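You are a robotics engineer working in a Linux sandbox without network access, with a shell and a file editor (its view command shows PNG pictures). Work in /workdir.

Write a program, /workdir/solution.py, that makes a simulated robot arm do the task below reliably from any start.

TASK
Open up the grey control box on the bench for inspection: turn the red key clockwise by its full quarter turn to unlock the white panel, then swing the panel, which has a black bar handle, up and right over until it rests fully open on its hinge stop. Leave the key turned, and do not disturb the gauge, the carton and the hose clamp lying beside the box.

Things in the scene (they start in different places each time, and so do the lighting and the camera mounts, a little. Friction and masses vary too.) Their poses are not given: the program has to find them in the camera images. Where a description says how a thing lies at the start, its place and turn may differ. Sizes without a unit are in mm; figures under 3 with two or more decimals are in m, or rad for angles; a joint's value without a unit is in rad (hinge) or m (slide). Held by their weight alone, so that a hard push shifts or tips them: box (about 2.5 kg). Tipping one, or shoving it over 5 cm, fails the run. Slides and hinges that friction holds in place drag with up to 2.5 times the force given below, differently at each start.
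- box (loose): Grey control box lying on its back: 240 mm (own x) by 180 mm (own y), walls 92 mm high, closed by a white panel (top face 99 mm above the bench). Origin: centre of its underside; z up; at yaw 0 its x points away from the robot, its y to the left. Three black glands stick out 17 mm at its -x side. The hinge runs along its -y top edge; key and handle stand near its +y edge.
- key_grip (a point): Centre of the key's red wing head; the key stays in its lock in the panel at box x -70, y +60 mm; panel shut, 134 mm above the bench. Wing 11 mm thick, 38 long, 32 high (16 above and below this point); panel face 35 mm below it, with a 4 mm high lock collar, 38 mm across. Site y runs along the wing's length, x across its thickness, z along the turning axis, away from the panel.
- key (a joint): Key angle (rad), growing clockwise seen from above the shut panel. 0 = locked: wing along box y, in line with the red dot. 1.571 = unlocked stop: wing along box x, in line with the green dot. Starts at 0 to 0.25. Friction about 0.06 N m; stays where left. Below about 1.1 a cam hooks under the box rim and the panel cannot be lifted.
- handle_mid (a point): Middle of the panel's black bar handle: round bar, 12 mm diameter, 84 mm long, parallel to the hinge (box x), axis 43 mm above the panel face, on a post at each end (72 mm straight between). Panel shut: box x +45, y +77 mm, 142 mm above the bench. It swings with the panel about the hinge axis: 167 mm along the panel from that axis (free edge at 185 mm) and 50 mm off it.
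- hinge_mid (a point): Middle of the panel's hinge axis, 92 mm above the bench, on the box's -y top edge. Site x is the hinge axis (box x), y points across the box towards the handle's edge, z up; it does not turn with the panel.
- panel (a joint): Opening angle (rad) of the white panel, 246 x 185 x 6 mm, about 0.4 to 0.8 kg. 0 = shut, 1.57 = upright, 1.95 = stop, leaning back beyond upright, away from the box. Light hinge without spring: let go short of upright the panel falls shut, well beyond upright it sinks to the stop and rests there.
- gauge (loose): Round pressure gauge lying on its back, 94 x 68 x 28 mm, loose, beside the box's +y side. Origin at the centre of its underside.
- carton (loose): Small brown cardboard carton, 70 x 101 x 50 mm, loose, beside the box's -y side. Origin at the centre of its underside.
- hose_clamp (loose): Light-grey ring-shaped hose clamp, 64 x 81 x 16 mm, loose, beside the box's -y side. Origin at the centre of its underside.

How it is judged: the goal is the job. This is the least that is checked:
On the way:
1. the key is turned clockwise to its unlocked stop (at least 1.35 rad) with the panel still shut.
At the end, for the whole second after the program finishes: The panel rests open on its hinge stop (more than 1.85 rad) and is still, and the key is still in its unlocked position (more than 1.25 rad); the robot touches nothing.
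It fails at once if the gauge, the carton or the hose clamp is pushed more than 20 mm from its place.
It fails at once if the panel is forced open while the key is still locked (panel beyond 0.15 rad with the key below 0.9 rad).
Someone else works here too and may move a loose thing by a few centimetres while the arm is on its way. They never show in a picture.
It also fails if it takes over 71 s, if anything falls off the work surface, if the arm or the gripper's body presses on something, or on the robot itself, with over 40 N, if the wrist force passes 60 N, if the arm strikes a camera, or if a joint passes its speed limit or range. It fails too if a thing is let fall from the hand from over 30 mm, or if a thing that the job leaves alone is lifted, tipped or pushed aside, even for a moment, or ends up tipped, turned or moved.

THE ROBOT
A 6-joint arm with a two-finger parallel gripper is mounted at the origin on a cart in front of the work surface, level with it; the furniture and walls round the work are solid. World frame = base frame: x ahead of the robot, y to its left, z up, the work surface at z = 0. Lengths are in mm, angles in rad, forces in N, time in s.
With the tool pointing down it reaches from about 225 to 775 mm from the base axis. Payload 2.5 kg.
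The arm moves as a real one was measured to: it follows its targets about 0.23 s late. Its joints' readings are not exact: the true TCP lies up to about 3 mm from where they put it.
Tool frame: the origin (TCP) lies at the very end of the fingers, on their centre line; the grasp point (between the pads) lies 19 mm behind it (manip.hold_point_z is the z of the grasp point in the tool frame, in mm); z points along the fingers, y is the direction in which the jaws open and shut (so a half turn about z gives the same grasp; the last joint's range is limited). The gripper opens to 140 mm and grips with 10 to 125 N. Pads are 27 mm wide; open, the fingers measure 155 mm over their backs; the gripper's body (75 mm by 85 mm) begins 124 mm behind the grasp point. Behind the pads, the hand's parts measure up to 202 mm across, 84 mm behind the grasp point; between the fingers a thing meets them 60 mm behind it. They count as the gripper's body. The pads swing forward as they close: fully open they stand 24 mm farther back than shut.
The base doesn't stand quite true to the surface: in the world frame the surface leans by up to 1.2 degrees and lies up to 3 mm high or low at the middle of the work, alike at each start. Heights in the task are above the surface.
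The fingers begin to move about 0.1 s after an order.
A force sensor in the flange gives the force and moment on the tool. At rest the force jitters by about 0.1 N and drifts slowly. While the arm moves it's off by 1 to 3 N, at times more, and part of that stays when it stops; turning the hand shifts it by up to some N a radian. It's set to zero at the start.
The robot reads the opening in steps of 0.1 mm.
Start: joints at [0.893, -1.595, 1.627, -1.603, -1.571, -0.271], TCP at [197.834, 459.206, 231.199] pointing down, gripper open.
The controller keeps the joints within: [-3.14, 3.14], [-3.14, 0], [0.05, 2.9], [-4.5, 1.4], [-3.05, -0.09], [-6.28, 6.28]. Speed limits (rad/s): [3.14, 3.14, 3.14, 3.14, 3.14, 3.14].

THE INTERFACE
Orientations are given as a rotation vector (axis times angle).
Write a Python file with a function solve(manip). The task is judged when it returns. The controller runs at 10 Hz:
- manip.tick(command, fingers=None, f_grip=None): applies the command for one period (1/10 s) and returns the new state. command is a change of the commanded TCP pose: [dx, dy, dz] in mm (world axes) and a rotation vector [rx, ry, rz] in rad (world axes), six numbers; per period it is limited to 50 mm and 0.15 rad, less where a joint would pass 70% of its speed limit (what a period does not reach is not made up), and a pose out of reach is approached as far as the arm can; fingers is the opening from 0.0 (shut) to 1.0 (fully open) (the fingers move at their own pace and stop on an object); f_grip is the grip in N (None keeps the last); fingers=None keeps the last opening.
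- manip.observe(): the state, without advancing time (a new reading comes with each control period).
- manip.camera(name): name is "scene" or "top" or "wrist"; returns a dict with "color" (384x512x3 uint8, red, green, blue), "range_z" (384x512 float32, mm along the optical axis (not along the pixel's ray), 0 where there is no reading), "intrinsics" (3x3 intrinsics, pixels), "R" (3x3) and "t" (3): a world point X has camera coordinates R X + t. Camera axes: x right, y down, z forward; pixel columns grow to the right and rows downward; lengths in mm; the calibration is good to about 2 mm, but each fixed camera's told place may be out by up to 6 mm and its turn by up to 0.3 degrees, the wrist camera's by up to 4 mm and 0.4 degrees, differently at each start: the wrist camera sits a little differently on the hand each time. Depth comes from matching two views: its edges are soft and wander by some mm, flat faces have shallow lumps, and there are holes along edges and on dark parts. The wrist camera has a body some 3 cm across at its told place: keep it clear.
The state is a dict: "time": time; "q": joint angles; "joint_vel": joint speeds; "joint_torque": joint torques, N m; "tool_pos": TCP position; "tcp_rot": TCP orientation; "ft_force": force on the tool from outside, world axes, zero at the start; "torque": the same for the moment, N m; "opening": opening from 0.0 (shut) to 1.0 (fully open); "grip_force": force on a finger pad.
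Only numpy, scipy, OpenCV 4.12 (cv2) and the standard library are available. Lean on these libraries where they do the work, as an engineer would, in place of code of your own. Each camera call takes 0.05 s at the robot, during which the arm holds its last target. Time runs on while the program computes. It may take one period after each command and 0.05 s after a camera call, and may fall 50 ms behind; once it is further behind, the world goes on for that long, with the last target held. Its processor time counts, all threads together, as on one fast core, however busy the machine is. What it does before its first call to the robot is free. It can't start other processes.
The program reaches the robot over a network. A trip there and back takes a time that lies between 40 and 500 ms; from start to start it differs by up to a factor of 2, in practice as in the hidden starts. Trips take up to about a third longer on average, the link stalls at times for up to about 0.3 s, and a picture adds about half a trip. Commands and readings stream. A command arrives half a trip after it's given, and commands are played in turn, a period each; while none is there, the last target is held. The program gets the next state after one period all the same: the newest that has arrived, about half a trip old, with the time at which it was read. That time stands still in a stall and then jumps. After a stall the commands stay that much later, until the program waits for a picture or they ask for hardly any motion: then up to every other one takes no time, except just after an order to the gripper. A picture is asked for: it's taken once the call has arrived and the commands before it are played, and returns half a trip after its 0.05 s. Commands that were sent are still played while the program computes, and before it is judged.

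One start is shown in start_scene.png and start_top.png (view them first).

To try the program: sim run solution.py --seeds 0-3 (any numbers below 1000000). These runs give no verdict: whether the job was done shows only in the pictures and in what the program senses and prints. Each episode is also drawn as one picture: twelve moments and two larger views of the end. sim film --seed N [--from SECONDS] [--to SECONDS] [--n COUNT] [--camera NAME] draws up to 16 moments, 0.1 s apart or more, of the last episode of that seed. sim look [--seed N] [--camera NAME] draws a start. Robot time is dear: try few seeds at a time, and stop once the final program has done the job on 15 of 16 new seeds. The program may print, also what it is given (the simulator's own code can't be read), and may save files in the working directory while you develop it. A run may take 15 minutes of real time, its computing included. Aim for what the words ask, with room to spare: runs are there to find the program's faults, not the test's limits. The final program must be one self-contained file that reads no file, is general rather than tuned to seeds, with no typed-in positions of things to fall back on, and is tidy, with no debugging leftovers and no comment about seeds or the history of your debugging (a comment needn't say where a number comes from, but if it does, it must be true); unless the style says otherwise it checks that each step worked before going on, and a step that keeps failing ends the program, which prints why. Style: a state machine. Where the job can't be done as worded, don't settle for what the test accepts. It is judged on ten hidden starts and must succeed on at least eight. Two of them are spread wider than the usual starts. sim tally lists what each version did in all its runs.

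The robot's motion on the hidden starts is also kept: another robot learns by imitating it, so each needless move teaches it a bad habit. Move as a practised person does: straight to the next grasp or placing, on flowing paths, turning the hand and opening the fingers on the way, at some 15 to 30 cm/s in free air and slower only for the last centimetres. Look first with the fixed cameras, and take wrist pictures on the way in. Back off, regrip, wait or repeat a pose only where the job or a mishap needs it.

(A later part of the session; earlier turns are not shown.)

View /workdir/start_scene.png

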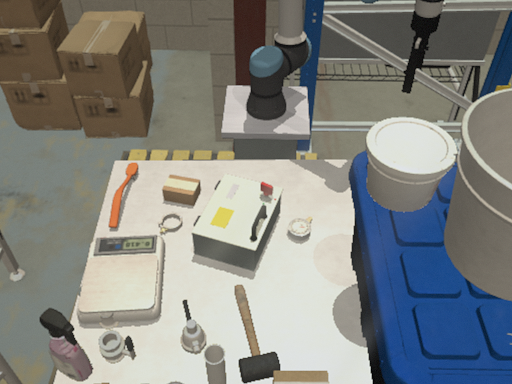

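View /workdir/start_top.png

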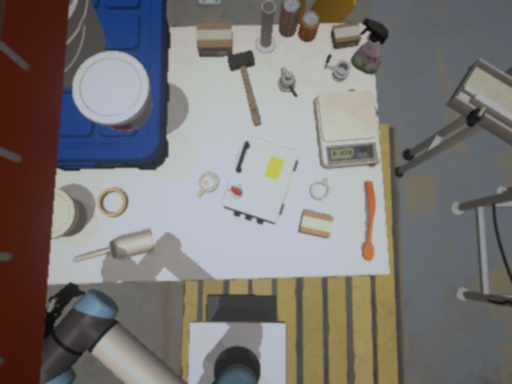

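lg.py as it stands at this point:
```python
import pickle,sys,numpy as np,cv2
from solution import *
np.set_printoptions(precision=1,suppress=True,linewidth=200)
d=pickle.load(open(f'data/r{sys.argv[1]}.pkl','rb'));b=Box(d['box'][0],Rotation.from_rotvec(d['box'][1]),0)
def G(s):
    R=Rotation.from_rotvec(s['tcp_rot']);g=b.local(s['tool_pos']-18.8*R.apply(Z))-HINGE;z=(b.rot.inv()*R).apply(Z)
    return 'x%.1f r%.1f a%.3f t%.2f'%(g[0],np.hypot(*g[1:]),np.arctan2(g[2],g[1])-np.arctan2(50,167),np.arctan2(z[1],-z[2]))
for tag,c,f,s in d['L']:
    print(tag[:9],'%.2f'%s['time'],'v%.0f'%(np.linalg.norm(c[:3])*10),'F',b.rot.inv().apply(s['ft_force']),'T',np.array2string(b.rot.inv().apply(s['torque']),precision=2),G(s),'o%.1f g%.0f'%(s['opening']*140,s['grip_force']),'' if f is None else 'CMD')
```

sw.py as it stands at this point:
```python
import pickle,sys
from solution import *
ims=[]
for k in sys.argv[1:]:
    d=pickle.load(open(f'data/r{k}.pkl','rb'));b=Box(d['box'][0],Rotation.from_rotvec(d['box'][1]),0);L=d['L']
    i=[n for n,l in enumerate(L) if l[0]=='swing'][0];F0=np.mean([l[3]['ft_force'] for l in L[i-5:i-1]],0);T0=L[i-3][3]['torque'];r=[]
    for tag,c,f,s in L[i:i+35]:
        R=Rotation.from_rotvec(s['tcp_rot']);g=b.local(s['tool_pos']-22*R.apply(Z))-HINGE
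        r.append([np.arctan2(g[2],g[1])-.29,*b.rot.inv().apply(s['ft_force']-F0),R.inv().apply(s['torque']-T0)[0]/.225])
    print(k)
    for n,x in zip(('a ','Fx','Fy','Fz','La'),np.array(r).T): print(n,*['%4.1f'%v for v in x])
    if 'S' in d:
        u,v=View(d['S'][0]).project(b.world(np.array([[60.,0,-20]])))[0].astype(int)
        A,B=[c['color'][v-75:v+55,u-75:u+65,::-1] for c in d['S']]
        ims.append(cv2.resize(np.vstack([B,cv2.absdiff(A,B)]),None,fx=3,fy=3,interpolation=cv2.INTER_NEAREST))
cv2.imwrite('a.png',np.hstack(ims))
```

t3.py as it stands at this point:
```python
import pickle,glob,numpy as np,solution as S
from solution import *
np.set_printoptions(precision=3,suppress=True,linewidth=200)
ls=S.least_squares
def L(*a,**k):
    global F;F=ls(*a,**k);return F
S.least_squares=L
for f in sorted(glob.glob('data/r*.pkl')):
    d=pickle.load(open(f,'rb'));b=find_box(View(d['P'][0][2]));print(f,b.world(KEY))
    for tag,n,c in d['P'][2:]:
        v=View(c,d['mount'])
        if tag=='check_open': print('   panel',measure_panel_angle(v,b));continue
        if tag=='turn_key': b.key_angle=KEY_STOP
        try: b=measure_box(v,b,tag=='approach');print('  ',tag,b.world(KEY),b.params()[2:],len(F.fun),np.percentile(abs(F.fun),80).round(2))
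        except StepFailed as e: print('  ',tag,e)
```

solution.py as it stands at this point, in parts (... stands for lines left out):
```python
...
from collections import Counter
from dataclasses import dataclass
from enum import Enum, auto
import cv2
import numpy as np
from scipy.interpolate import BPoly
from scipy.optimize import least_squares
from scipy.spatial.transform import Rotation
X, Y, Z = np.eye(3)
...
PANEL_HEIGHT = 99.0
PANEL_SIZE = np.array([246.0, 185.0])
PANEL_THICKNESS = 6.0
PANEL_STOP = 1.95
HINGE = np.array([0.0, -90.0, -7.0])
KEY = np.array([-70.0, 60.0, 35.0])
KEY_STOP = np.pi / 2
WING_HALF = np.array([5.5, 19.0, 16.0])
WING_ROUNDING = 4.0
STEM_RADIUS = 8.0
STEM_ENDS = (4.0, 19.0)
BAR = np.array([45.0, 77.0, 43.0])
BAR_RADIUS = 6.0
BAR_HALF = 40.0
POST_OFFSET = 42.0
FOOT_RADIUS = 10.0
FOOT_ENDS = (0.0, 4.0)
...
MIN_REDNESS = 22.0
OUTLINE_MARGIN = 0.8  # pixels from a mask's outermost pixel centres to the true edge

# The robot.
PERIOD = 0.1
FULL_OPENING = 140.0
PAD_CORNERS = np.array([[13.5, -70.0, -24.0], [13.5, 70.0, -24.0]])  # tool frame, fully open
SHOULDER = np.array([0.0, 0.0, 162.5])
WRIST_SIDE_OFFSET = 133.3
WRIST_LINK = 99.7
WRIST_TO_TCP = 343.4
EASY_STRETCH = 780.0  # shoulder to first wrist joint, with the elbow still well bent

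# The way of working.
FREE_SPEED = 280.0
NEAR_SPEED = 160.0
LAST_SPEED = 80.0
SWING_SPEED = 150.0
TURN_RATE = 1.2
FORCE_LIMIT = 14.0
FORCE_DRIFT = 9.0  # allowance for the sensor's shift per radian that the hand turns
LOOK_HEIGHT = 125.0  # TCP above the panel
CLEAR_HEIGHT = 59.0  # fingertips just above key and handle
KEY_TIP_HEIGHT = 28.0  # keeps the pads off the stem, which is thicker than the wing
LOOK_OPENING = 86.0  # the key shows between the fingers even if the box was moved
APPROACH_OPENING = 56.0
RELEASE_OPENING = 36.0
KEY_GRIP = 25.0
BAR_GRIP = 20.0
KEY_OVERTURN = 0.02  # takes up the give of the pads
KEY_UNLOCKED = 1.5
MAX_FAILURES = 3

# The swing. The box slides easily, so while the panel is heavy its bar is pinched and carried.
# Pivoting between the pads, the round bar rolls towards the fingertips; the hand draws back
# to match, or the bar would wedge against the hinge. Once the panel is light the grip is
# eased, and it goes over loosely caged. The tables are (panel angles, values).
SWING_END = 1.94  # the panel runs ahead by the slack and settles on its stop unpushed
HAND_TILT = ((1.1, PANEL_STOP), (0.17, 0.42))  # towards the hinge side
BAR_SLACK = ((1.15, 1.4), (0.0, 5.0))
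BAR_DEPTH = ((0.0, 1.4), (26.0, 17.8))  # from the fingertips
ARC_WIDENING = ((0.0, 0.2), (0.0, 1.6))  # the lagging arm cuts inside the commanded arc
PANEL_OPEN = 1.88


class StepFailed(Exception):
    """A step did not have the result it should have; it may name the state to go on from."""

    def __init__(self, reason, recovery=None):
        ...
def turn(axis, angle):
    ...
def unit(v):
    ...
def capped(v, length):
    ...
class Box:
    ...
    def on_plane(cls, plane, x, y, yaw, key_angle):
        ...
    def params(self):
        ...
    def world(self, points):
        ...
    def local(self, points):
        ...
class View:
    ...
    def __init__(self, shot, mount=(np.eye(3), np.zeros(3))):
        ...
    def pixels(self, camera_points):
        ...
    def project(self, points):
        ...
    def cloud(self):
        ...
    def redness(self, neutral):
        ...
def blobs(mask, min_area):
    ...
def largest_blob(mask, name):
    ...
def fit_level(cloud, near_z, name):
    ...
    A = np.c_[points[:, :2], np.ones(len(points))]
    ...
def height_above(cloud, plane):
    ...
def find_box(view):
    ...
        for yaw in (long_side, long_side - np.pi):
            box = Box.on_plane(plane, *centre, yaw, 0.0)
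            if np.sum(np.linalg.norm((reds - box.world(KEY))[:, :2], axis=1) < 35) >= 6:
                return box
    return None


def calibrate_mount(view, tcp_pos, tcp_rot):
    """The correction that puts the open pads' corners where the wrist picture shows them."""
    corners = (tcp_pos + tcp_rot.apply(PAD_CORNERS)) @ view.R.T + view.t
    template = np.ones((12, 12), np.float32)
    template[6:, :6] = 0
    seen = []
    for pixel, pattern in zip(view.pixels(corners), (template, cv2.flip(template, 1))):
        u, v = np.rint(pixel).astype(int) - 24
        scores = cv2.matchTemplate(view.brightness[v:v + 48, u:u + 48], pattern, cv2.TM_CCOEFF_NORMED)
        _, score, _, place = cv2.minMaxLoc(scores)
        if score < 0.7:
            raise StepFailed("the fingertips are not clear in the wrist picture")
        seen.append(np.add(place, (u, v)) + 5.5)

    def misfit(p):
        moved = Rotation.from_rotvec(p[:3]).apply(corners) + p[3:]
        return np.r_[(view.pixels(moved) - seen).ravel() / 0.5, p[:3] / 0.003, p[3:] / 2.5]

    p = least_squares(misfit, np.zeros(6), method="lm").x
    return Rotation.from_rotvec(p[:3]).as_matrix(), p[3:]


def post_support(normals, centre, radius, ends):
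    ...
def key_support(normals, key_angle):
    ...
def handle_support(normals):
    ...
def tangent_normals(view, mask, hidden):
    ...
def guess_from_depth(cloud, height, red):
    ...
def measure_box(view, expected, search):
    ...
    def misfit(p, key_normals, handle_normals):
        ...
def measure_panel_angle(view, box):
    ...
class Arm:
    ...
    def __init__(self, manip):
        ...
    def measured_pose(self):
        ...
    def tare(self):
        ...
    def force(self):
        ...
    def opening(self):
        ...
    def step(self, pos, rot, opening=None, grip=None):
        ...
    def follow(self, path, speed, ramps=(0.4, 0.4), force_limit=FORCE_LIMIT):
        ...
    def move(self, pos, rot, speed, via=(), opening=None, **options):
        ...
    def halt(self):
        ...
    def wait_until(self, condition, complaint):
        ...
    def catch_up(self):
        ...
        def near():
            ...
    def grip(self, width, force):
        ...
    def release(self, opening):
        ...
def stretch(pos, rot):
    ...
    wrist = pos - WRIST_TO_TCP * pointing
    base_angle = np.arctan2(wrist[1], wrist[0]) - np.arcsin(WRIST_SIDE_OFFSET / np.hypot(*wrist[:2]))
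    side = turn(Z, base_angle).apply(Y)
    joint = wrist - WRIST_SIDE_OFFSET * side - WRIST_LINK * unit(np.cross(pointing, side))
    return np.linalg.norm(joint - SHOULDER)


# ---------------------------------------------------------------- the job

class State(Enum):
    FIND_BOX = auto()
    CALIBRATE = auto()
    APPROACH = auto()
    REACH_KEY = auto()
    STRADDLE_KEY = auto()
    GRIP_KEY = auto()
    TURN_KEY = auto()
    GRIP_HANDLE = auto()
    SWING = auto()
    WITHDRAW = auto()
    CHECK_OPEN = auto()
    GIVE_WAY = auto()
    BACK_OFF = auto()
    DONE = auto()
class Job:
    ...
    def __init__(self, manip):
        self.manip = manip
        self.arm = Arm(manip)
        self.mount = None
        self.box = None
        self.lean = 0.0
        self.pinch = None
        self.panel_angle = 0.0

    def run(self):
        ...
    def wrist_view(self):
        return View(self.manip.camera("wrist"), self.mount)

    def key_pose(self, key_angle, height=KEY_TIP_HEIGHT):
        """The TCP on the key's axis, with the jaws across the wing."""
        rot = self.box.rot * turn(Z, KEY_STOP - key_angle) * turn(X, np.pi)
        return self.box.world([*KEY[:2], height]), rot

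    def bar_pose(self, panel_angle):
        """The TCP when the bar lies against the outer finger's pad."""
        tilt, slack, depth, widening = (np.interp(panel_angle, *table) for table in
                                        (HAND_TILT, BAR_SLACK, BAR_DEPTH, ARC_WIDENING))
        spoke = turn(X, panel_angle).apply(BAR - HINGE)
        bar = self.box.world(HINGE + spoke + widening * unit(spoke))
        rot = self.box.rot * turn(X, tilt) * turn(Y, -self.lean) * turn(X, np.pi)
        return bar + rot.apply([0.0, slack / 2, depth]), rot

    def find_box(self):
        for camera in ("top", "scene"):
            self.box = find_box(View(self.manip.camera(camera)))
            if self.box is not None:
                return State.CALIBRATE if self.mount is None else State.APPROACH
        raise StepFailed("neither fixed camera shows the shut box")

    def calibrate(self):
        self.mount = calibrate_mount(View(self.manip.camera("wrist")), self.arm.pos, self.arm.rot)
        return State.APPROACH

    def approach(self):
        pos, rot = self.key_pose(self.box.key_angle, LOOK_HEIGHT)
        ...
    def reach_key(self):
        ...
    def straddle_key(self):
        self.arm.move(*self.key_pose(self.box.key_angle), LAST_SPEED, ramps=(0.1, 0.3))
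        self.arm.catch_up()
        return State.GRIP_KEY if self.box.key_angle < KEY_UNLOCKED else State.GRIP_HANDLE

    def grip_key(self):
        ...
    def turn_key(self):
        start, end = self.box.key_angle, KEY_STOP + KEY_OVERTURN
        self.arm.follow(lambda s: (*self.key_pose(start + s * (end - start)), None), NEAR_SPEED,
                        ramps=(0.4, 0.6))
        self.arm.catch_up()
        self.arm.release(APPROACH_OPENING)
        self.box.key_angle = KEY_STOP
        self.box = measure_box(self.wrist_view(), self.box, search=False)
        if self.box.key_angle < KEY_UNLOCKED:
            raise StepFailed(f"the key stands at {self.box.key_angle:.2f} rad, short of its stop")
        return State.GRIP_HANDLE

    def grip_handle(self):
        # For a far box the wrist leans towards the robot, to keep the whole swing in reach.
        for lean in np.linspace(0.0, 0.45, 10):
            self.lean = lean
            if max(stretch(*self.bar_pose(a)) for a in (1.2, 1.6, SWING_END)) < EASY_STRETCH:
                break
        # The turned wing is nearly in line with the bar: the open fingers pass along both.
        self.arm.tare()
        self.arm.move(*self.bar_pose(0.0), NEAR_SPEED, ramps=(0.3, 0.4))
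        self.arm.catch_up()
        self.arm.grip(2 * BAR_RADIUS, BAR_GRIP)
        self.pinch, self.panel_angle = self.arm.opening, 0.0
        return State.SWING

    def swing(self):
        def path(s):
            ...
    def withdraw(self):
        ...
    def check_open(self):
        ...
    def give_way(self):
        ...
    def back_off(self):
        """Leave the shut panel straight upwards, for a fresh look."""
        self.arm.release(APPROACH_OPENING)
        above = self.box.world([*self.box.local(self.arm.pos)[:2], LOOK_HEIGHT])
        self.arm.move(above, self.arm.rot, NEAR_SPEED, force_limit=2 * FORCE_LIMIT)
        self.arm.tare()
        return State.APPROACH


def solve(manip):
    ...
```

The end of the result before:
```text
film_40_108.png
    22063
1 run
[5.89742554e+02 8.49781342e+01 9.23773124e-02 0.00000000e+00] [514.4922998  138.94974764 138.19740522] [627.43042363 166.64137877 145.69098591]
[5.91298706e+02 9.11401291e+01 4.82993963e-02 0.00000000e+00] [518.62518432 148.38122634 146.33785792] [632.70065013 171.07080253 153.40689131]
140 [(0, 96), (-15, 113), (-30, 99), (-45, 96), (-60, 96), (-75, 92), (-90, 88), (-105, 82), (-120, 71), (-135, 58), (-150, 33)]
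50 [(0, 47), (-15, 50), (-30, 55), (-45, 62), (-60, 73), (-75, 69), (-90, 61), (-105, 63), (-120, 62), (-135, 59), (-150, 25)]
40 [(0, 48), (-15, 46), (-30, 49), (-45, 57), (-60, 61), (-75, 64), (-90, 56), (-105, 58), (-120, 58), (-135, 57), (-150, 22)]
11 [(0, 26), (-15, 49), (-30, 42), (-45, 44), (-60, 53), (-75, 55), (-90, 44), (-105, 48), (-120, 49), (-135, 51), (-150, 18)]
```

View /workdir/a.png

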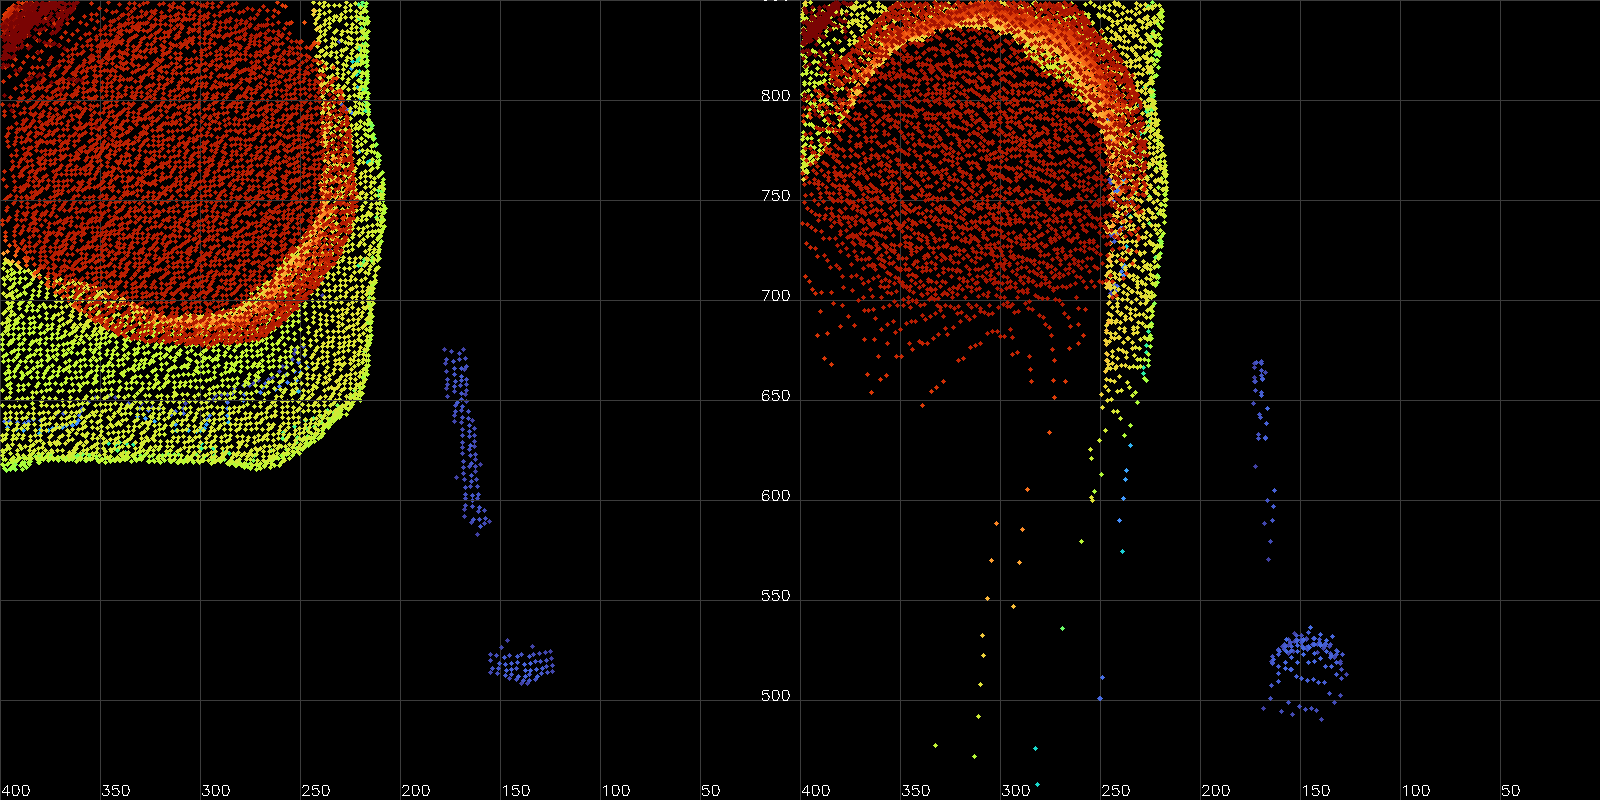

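```bash
cd /workdir; cp solution.py v12.py.bak; python3 - <<'E'
s=open('solution.py').read()
def rep(a,b):
    global s
    assert s.count(a)==1,a
    s=s.replace(a,b)
def between(a,b,new):
    global s
    i=s.index(a);j=s.index(b,i);s=s[:i]+new+s[j:]
rep("SHOULDER = np","""LINKAGE = np.array([[x, -half_width, -behind]  # outline on the side away from the hinge, tool frame
                    for x in (-20, 20) for half_width, behind in ((62, 100), (72, 140), (72, 190))])
SHOULDER = np""")
rep("KEY_TIP_HEIGHT = 28.0","KEY_TIP_HEIGHT = 31.0")
rep("RELEASE_OPENING = 36.0\n","PASSING_OPENING = 46.0\nRELEASE_OPENING = 36.0\n")
rep("MAX_FAILURES = 3\n","CLEARANCE = 18.0\nMAX_LEAN = 0.45\nMAX_FAILURES = 3\n")
between("HAND_TILT =","ARC_WIDENING =",'''CARRY_TILT = 0.17  # of the hand, towards the hinge side
HAND_TILT = ((1.1, PANEL_STOP), (CARRY_TILT, 0.42))
MAX_DODGE = 0.32  # further tilt at the start, where something tall stands beside the handle
DODGE_SHARE = ((0.15, 0.9), (1.0, 0.0))
BAR_SLACK = ((1.15, 1.4), (0.0, 5.0))
GRIP_DEPTH = 26.0  # from the fingertips to the bar
BAR_DEPTH = ((0.0, 1.4), (GRIP_DEPTH, 17.8))
''')
rep("def calibrate_mount",'''def find_obstacles(view, box):
    """Plan-view bounds (low corner, high corner) of the tall things near the handle."""
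    cloud = view.cloud()
    offset = cloud - box.world(BAR).astype(np.float32)
    tall = (offset[..., 2] > 50) & (offset[..., 2] < 250) & (np.hypot(offset[..., 0], offset[..., 1]) < 330)
    tall = cv2.morphologyEx(tall.astype(np.uint8), cv2.MORPH_OPEN, np.ones((3, 3)))
    return [(cloud[part][:, :2].min(axis=0), cloud[part][:, :2].max(axis=0)) for part in blobs(tall, 150)]


def calibrate_mount''')
rep("# ---------------------------------------------------------------- the job",'''def clearance(pos, rot, obstacles):
    """The plan-view gap between the finger linkage and the obstacles; negative if they overlap."""
    points = (pos + rot.apply(LINKAGE))[:, :2]
    return min((np.maximum(low - points, points - high).max(axis=1).min() for low, high in obstacles),
               default=np.inf)


# ---------------------------------------------------------------- the job''')
rep("        self.lean = 0.0\n","        self.obstacles = None\n        self.lean = 0.0\n        self.dodge = 0.0\n")
between("    def bar_pose","    def calibrate",'''    def hand_rot(self, tilt, lean):
        """Jaws across the bar, the wrist tilted to the hinge side and leaning towards the robot."""
        return self.box.rot * turn(X, tilt) * turn(Y, -lean) * turn(X, np.pi)

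    def passing_pose(self, s):
        """From the turned key (0) to the bar (1): nearly in line, both pass between the fingers."""
        turned = 1 - (1 - s) ** 3
        rot = self.hand_rot(turned * (CARRY_TILT + self.dodge), turned * self.lean)
        between_pads = (1 - s) * np.array([*KEY[:2], BAR[2]]) + s * BAR
        depth = (1 - s) * (BAR[2] - KEY_TIP_HEIGHT) + s * GRIP_DEPTH
        return self.box.world(between_pads) + rot.apply(depth * Z), rot

    def bar_pose(self, panel_angle):
        """The TCP when the bar lies against the outer finger's pad."""
        tilt, share, slack, depth, widening = (np.interp(panel_angle, *table) for table in
                                               (HAND_TILT, DODGE_SHARE, BAR_SLACK, BAR_DEPTH, ARC_WIDENING))
        spoke = turn(X, panel_angle).apply(BAR - HINGE)
        bar = self.box.world(HINGE + spoke + widening * unit(spoke))
        rot = self.hand_rot(tilt + share * self.dodge, self.lean)
        depth -= BAR_RADIUS * (1 - share) * self.dodge
        return bar + rot.apply([0.0, slack / 2, depth]), rot

    def plan_handle_grip(self):
        """Lean no more than keeps the swing in reach, and dodge no more than clears the obstacles."""
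        for lean in np.linspace(0.0, MAX_LEAN, 10):
            self.lean = lean
            if all(stretch(*self.bar_pose(a)) < EASY_STRETCH for a in (SWING_END, 1.6, 1.2)):
                break
        for dodge in np.linspace(0.0, MAX_DODGE, 9):
            self.dodge = dodge
            if all(clearance(*self.passing_pose(s), self.obstacles) > CLEARANCE for s in (1.0, 0.7, 0.4, 0.2)):
                break

    def find_box(self):
        for camera in ("top", "scene"):
            view = View(self.manip.camera(camera))
            self.box = find_box(view)
            if self.box is None:
                continue
            if self.obstacles is None:  # later pictures would show the arm itself over the box
                self.obstacles = find_obstacles(view, self.box)
            return State.CALIBRATE if self.mount is None else State.APPROACH
        raise StepFailed("neither fixed camera shows the shut box")

''')
between("    def grip_handle","        self.arm.catch_up()\n        self.arm.grip(2 * BAR",'''    def grip_handle(self):
        self.plan_handle_grip()
        self.arm.tare()
        self.arm.follow(lambda s: (*self.passing_pose(s), PASSING_OPENING), NEAR_SPEED, ramps=(0.3, 0.4))
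''')
rep("        self.arm.release(APPROACH_OPENING)\n        self.box.key_angle","        self.arm.release(PASSING_OPENING)\n        self.box.key_angle")
open('solution.py','w').write(s)
E
sed -i 's/,j.lean)/,j.lean,j.dodge)/' wrap.py
cat > t6.py <<'E'
import pickle,glob,time
from solution import *
for f in sorted(glob.glob('data/s*.pkl')+glob.glob('data/r*.pkl')):
    d=pickle.load(open(f,'rb'));v=View(d['top'] if 'top' in d else d['P'][0][2])
    j=Job.__new__(Job);j.dodge=0;j.box=find_box(v);t=time.time();j.obstacles=find_obstacles(v,j.box);j.plan_handle_grip();t=time.time()-t
    assert np.allclose(j.passing_pose(1)[0],j.bar_pose(0)[0]) and np.allclose(j.passing_pose(0)[0],j.key_pose(KEY_STOP)[0])
    p,r=j.bar_pose(0);tip=j.box.local(p+r.apply([[x,31,0] for x in(-13.5,13.5)]))[:,2].min()
    print(f,j.box.world(BAR)[:2].round(),[np.r_[o].round().tolist() for o in j.obstacles],round(j.lean,2),round(j.dodge,2),np.round(min(clearance(*j.passing_pose(s),j.obstacles) for s in np.linspace(0,1,20))),np.round(min(clearance(*j.bar_pose(s),j.obstacles) for s in np.linspace(0,1.9,30))),round(tip),round(t,3))
E
python3 t6.py
```

```text
data/r14521.pkl [678. 137.] [[600.0, 220.0, 994.0, 467.0]] 0.1 0.0 29.0 29.0 11 0.008
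data/r19316.pkl [556.  87.] [[612.0, 217.0, 855.0, 411.0]] 0.0 0.0 74.0 74.0 12 0.008
data/r23543.pkl [541.  -2.] [[615.0, 212.0, 786.0, 318.0]] 0.0 0.0 150.0 158.0 12 0.006
data/r32961.pkl [613.  99.] [[610.0, 214.0, 919.0, 429.0]] 0.0 0.0 52.0 58.0 12 0.006
data/r54753.pkl [683. 126.] [[614.0, 214.0, 997.0, 456.0]] 0.45 0.0 50.0 50.0 9 0.006
data/r58443.pkl [565.   4.] [[622.0, 213.0, 817.0, 327.0]] 0.0 0.0 135.0 152.0 12 0.007
data/r81346.pkl [541.  36.] [[614.0, 216.0, 813.0, 356.0]] 0.0 0.0 115.0 122.0 12 0.006
data/r90600.pkl [625.  39.] [[619.0, 213.0, 899.0, 369.0]] 0.0 0.0 104.0 118.0 12 0.006
data/r91776.pkl [579.  89.] [[608.0, 215.0, 881.0, 417.0]] 0.0 0.0 71.0 71.0 12 0.005
data/r99624.pkl [541.  74.] [[610.0, 211.0, 838.0, 397.0]] 0.0 0.0 81.0 81.0 12 0.005
data/s0.pkl [565.   7.] [[620.0, 214.0, 817.0, 332.0]] 0.0 0.0 133.0 149.0 12 0.006
data/s1.pkl [678. 135.] [[599.0, 220.0, 994.0, 464.0]] 0.05 0.0 30.0 30.0 11 0.006
data/s108.pkl [627. 167.] [[610.0, 207.0, 953.0, 496.0]] 0.0 0.32 17.0 17.0 5 0.007
data/s2.pkl [545.  20.] [[618.0, 217.0, 804.0, 340.0]] 0.0 0.0 136.0 141.0 12 0.005
data/s3.pkl [541.  74.] [[610.0, 211.0, 838.0, 397.0]] 0.0 0.0 81.0 81.0 12 0.006
data/s4.pkl [541.  36.] [[614.0, 216.0, 813.0, 356.0]] 0.0 0.0 115.0 122.0 12 0.006
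data/s5.pkl [625.  39.] [[619.0, 213.0, 899.0, 369.0]] 0.0 0.0 104.0 118.0 12 0.005
```

```bash
cd /workdir; cat solution.py wrap.py > dev.py && sim run dev.py --seeds 108 && python3 lg.py 22063 | grep grip_hand && python3 sw.py 22063
```

```text
seed 108: ran (14.68 s)
  peaks (forces smoothed over 0.04 s; joint_speed as a share of its limit): {'wrist_N': 6.53, 'joint_speed': 0.37}
  printed:
    find_box 0.2833 (array([589.743,  84.978, 104.294]), array([0.092, 0.   ])) 140.0 0.0 0.0
    approach 2.6 (array([592.083,  90.715, 100.642]), array([0.066, 0.06 ])) 86.1 0.0 0.0
    turn_key 7.025 (array([592.133,  90.606, 100.654]), array([0.06, 1.57])) 38.2 0.0 0.0
    The box is open: key at 1.57 rad, panel at 1.96 rad.
    check_open 13.1917 (array([592.133,  90.606, 100.654]), array([0.06, 1.57])) 36.0 0.0 0.32
    log 22063
seed 108 drawn, picture: /workdir/pics/film_42_108.png
1 run
grip_hand 7.12 v20 F [ 2.  -2.   0.3] T [-0.01 -0.03  0.02] x-70.3 r160.2 a0.072 t0.00 o46.0 g0 CMD
grip_hand 7.22 v49 F [ 2.1 -1.9  0.5] T [ 0.   -0.03  0.02] x-70.1 r160.2 a0.072 t0.00 o46.0 g0 CMD
grip_hand 7.33 v93 F [ 1.8 -0.9  0.7] T [ 0.04 -0.    0.03] x-69.2 r160.5 a0.070 t0.01 o46.0 g0 CMD
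grip_hand 7.42 v138 F [ 0.6 -0.5  0.1] T [-0.01  0.03  0.02] x-66.5 r160.8 a0.065 t0.05 o46.0 g0 CMD
grip_hand 7.53 v149 F [ 0.5 -0.5  1.8] T [-0.13  0.04  0.02] x-61.2 r161.2 a0.055 t0.11 o46.0 g0 CMD
grip_hand 7.62 v149 F [-0.7 -2.8  0.7] T [-0.36  0.03  0.02] x-52.5 r162.0 a0.041 t0.19 o46.0 g0 CMD
grip_hand 7.72 v149 F [ 1.7 -4.5  2.8] T [-0.58 -0.    0.02] x-40.9 r163.3 a0.028 t0.27 o46.0 g0 CMD
grip_hand 7.83 v149 F [ 2.2 -4.2  0.3] T [-0.73 -0.01  0.01] x-27.6 r164.9 a0.017 t0.35 o46.0 g0 CMD
grip_hand 7.92 v131 F [ 1.2 -3.7  0.8] T [-0.82 -0.03  0.01] x-13.3 r166.8 a0.007 t0.41 o46.0 g0 CMD
grip_hand 8.03 v93 F [ 0.7 -2.7 -0.5] T [-0.89 -0.03  0.  ] x1.1 r168.8 a-0.003 t0.44 o46.0 g0 CMD
grip_hand 8.12 v56 F [ 1.9 -2.1 -1.5] T [-0.92 -0.06 -0.01] x14.7 r170.8 a-0.013 t0.47 o46.0 g0 CMD
grip_hand 8.22 v19 F [ 3.  -1.6  0.4] T [-0.91 -0.07 -0.03] x26.1 r172.6 a-0.023 t0.48 o46.0 g0 CMD
grip_hand 8.32 v0 F [ 2.1 -2.8 -0.3] T [-0.92 -0.08 -0.03] x34.6 r174.0 a-0.031 t0.49 o46.0 g0 
grip_hand 8.43 v0 F [ 1.9 -3.2 -0.6] T [-0.91 -0.07 -0.02] x39.9 r175.0 a-0.035 t0.49 o46.0 g0 
grip_hand 8.53 v0 F [ 1.9 -1.9  0.1] T [-0.91 -0.05 -0.01] x42.7 r175.5 a-0.038 t0.49 o46.0 g0 
grip_hand 8.62 v0 F [ 1.4 -2.1  0.5] T [-0.91 -0.04 -0.  ] x44.0 r175.7 a-0.039 t0.49 o46.0 g0 CMD
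grip_hand 8.72 v0 F [ 1.3 -1.9  0.2] T [-0.91 -0.03 -0.  ] x44.6 r175.8 a-0.040 t0.49 o41.9 g0 
grip_hand 8.82 v0 F [ 1.3 -2.2  0. ] T [-0.92 -0.02  0.01] x44.8 r175.9 a-0.040 t0.49 o17.4 g0 
grip_hand 8.93 v0 F [-0.4 -1.2  3.2] T [-0.24  0.49  0.33] x44.9 r176.1 a-0.039 t0.49 o10.8 g21 
22063
a  -0.0 -0.0 -0.0  0.0  0.0  0.1  0.2  0.2  0.3  0.4  0.5  0.5  0.6  0.7  0.8  0.9  0.9  1.0  1.1  1.2  1.3  1.4  1.4  1.5  1.6  1.7  1.8  1.8  1.9  1.9  1.9  1.9  1.9  1.9  1.9
Fx -2.5 -1.0  1.3  0.9 -0.2 -0.9 -2.3 -2.7 -1.3 -0.5 -2.0 -0.6 -0.2 -1.2  0.1 -0.2  1.1 -1.3  0.8 -0.3 -1.1  0.9  1.8  0.6  1.0  0.4  1.1  1.3  1.5  0.7  0.3  0.4 -0.1  0.7  0.1
Fy  0.7  1.8  3.0  4.3  2.5  3.5  3.2  2.7  1.7  3.8  3.9  2.9  4.7  4.1  3.4  2.4  3.6  3.7  2.8  3.9  4.3  1.0  0.5  0.1  0.2 -0.6 -0.8  0.4 -0.3 -1.7 -0.5  0.5  0.0  0.8  0.1
Fz  2.9 -0.1 -4.4 -5.2 -7.5 -5.9 -6.1 -5.3 -5.2 -6.0 -4.8 -5.3 -5.5 -2.8 -5.1 -5.6 -2.5 -2.2 -1.7 -2.1 -2.7  1.8  1.3 -0.8 -1.5 -0.1 -1.9 -1.1 -1.2 -0.9 -2.1 -0.3 -0.3 -0.3 -0.3
La  2.9  2.1  0.9  0.8  0.1  1.3  1.0  0.7  2.0  2.5  3.7  4.4  5.3  6.0  6.4  6.2  6.4  6.1  6.3  6.9  5.0  3.9  3.1  2.1  1.3  1.0 -0.9 -0.6 -1.0 -1.4 -1.5  0.5  0.5  0.6  0.5
```

```bash
cd /workdir; python3 -m pyflakes solution.py; for r in 200-203 204-207 208-211 212-215; do sim run solution.py --seeds $r | grep -vE "drawn|printed" | sed 's/(forces.*limit)//' | tee o1.txt; grep -qE "failed|stopped" o1.txt && break; done; sim tally | tail -1
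cat > sheet.py <<'E'
import glob,cv2,numpy as np
ims=[]
for s in range(200,216):
    f=glob.glob(f'pics/film_*_{s}.png')
    if not f: continue
    F=cv2.imread(f[0]);bl=cv2.addWeighted(F[:225,:300],.5,F[450:675,900:],.5,0)[55:185,80:220]
    im=np.hstack([cv2.resize(F[675:,60:420],(240,300)),cv2.resize(bl,(280,300))]);cv2.putText(im,str(s),(5,22),0,.7,(0,0,255),2);ims.append(im)
while len(ims)%4: ims.append(ims[0]*0)
cv2.imwrite('a.png',np.vstack([np.hstack(ims[i:i+4]) for i in range(0,len(ims),4)]))
E
python3 sheet.py
```

View /workdir/a.png

```text
seed 200: ran (14.98 s)
  peaks : {'wrist_N': 7.6, 'joint_speed': 0.36}
    The box is open: key at 1.57 rad, panel at 1.96 rad.
seed 201: ran (14.6 s)
  peaks : {'wrist_N': 9.54, 'joint_speed': 0.37}
    The box is open: key at 1.57 rad, panel at 1.96 rad.
seed 202: ran (13.87 s)
  peaks : {'wrist_N': 11.43, 'joint_speed': 0.36}
    The box is open: key at 1.57 rad, panel at 1.96 rad.
seed 203: ran (14.3 s)
  peaks : {'wrist_N': 7.47, 'joint_speed': 0.36}
    The box is open: key at 1.58 rad, panel at 1.96 rad.
4 run
seed 204: ran (14.34 s)
  peaks : {'wrist_N': 7.35, 'joint_speed': 0.37}
    The box is open: key at 1.57 rad, panel at 1.96 rad.
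seed 205: ran (14.56 s)
  peaks : {'wrist_N': 8.71, 'joint_speed': 0.37}
    The box is open: key at 1.57 rad, panel at 1.96 rad.
seed 206: ran (14.43 s)
  peaks : {'wrist_N': 9.15, 'joint_speed': 0.35}
    The box is open: key at 1.57 rad, panel at 1.96 rad.
seed 207: ran (14.53 s)
  peaks : {'wrist_N': 7.27, 'joint_speed': 0.37}
    The box is open: key at 1.57 rad, panel at 1.96 rad.
4 run
seed 208: ran (14.54 s)
  peaks : {'wrist_N': 10.81, 'joint_speed': 0.37}
    The box is open: key at 1.57 rad, panel at 1.96 rad.
seed 209: ran (13.97 s)
  peaks : {'wrist_N': 6.03, 'joint_speed': 0.35}
    The box is open: key at 1.57 rad, panel at 1.96 rad.
seed 210: ran (14.96 s)
  peaks : {'wrist_N': 7.2, 'joint_speed': 0.36}
    The box is open: key at 1.57 rad, panel at 1.96 rad.
seed 211: ran (14.05 s)
  peaks : {'wrist_N': 8.79, 'joint_speed': 0.36}
    The box is open: key at 1.56 rad, panel at 1.96 rad.
4 run
seed 212: ran (14.65 s)
  peaks : {'wrist_N': 10.52, 'joint_speed': 0.37}
    The box is open: key at 1.57 rad, panel at 1.96 rad.
seed 213: ran (14.3 s)
  peaks : {'wrist_N': 7.17, 'joint_speed': 0.37}
    The box is open: key at 1.57 rad, panel at 1.96 rad.
seed 214: ran (13.97 s)
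  peaks : {'wrist_N': 11.97, 'joint_speed': 0.44}
    The box is open: key at 1.57 rad, panel at 1.96 rad.
seed 215: ran (14.23 s)
  peaks : {'wrist_N': 10.73, 'joint_speed': 0.37}
    The box is open: key at 1.57 rad, panel at 1.95 rad.
4 run
version 14, solution.py as it stands: 16 runs, on seeds 200-215; peak wrist force 12 N, highest fall 0 mm, largest shift of a thing to be left alone 0 mm
```

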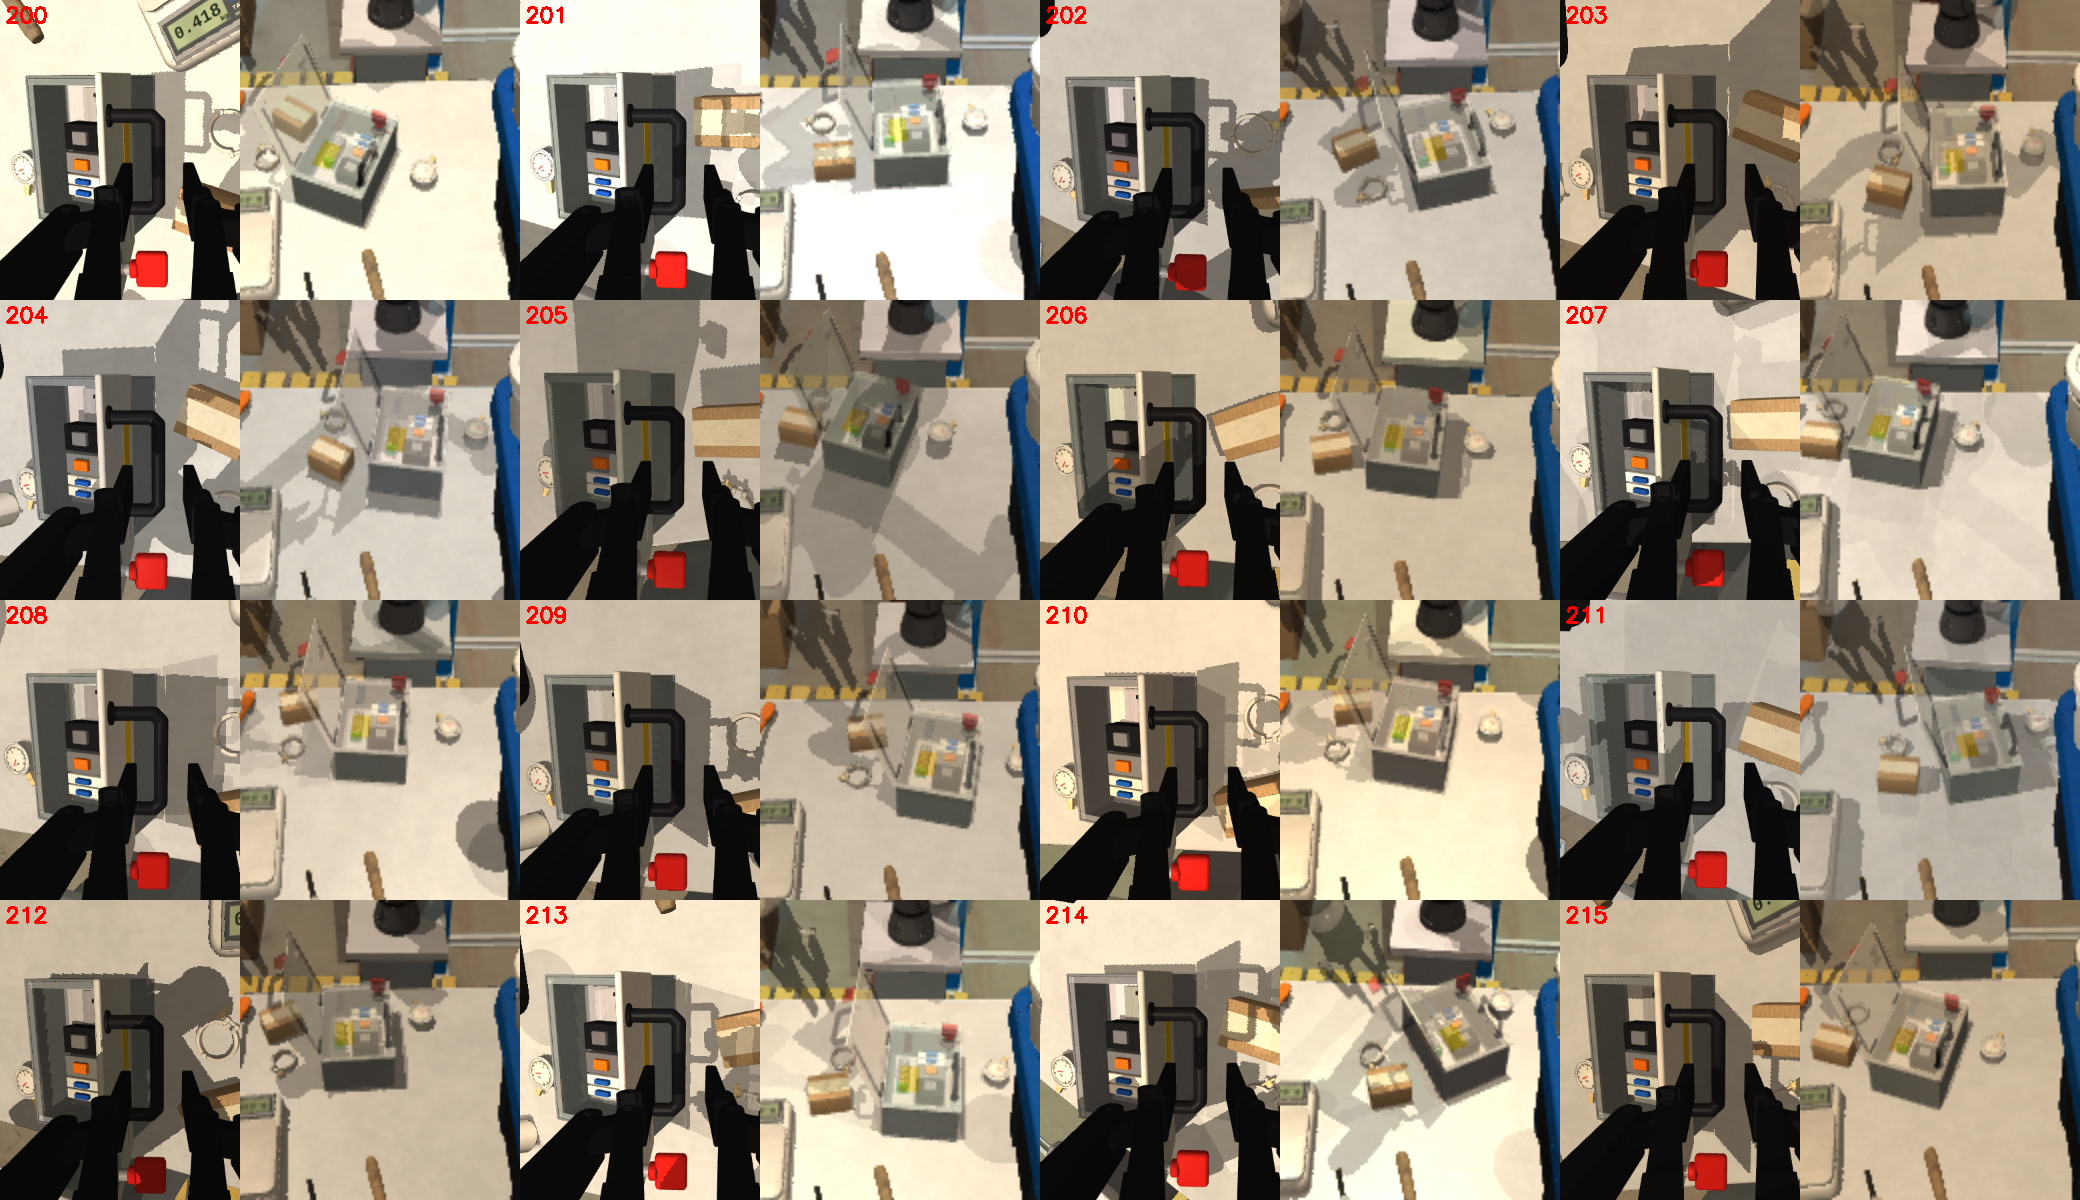

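```bash
cd /workdir; mkdir -p dev; for f in *.py *.bak o1.txt a.png b.png data; do [ "$f" = solution.py ] || mv "$f" dev/; done; rm -rf __pycache__; ls; grep -niE "seed|debug|open\(|pickle" solution.py; sim tally | tail -3
```

```text
dev
pics
solution.py
start_scene.png
start_top.png
662:    def check_open(self):
version 12, solution.py: 10 runs, on seeds 100-109; peak wrist force 55 N, highest fall 0 mm, largest shift of a thing to be left alone 0 mm
version 13, dev.py: 1 runs, on seeds 108; peak wrist force 6 N, highest fall 0 mm, largest shift of a thing to be left alone 0 mm
version 14, solution.py as it stands: 16 runs, on seeds 200-215; peak wrist force 12 N, highest fall 0 mm, largest shift of a thing to be left alone 0 mm
```

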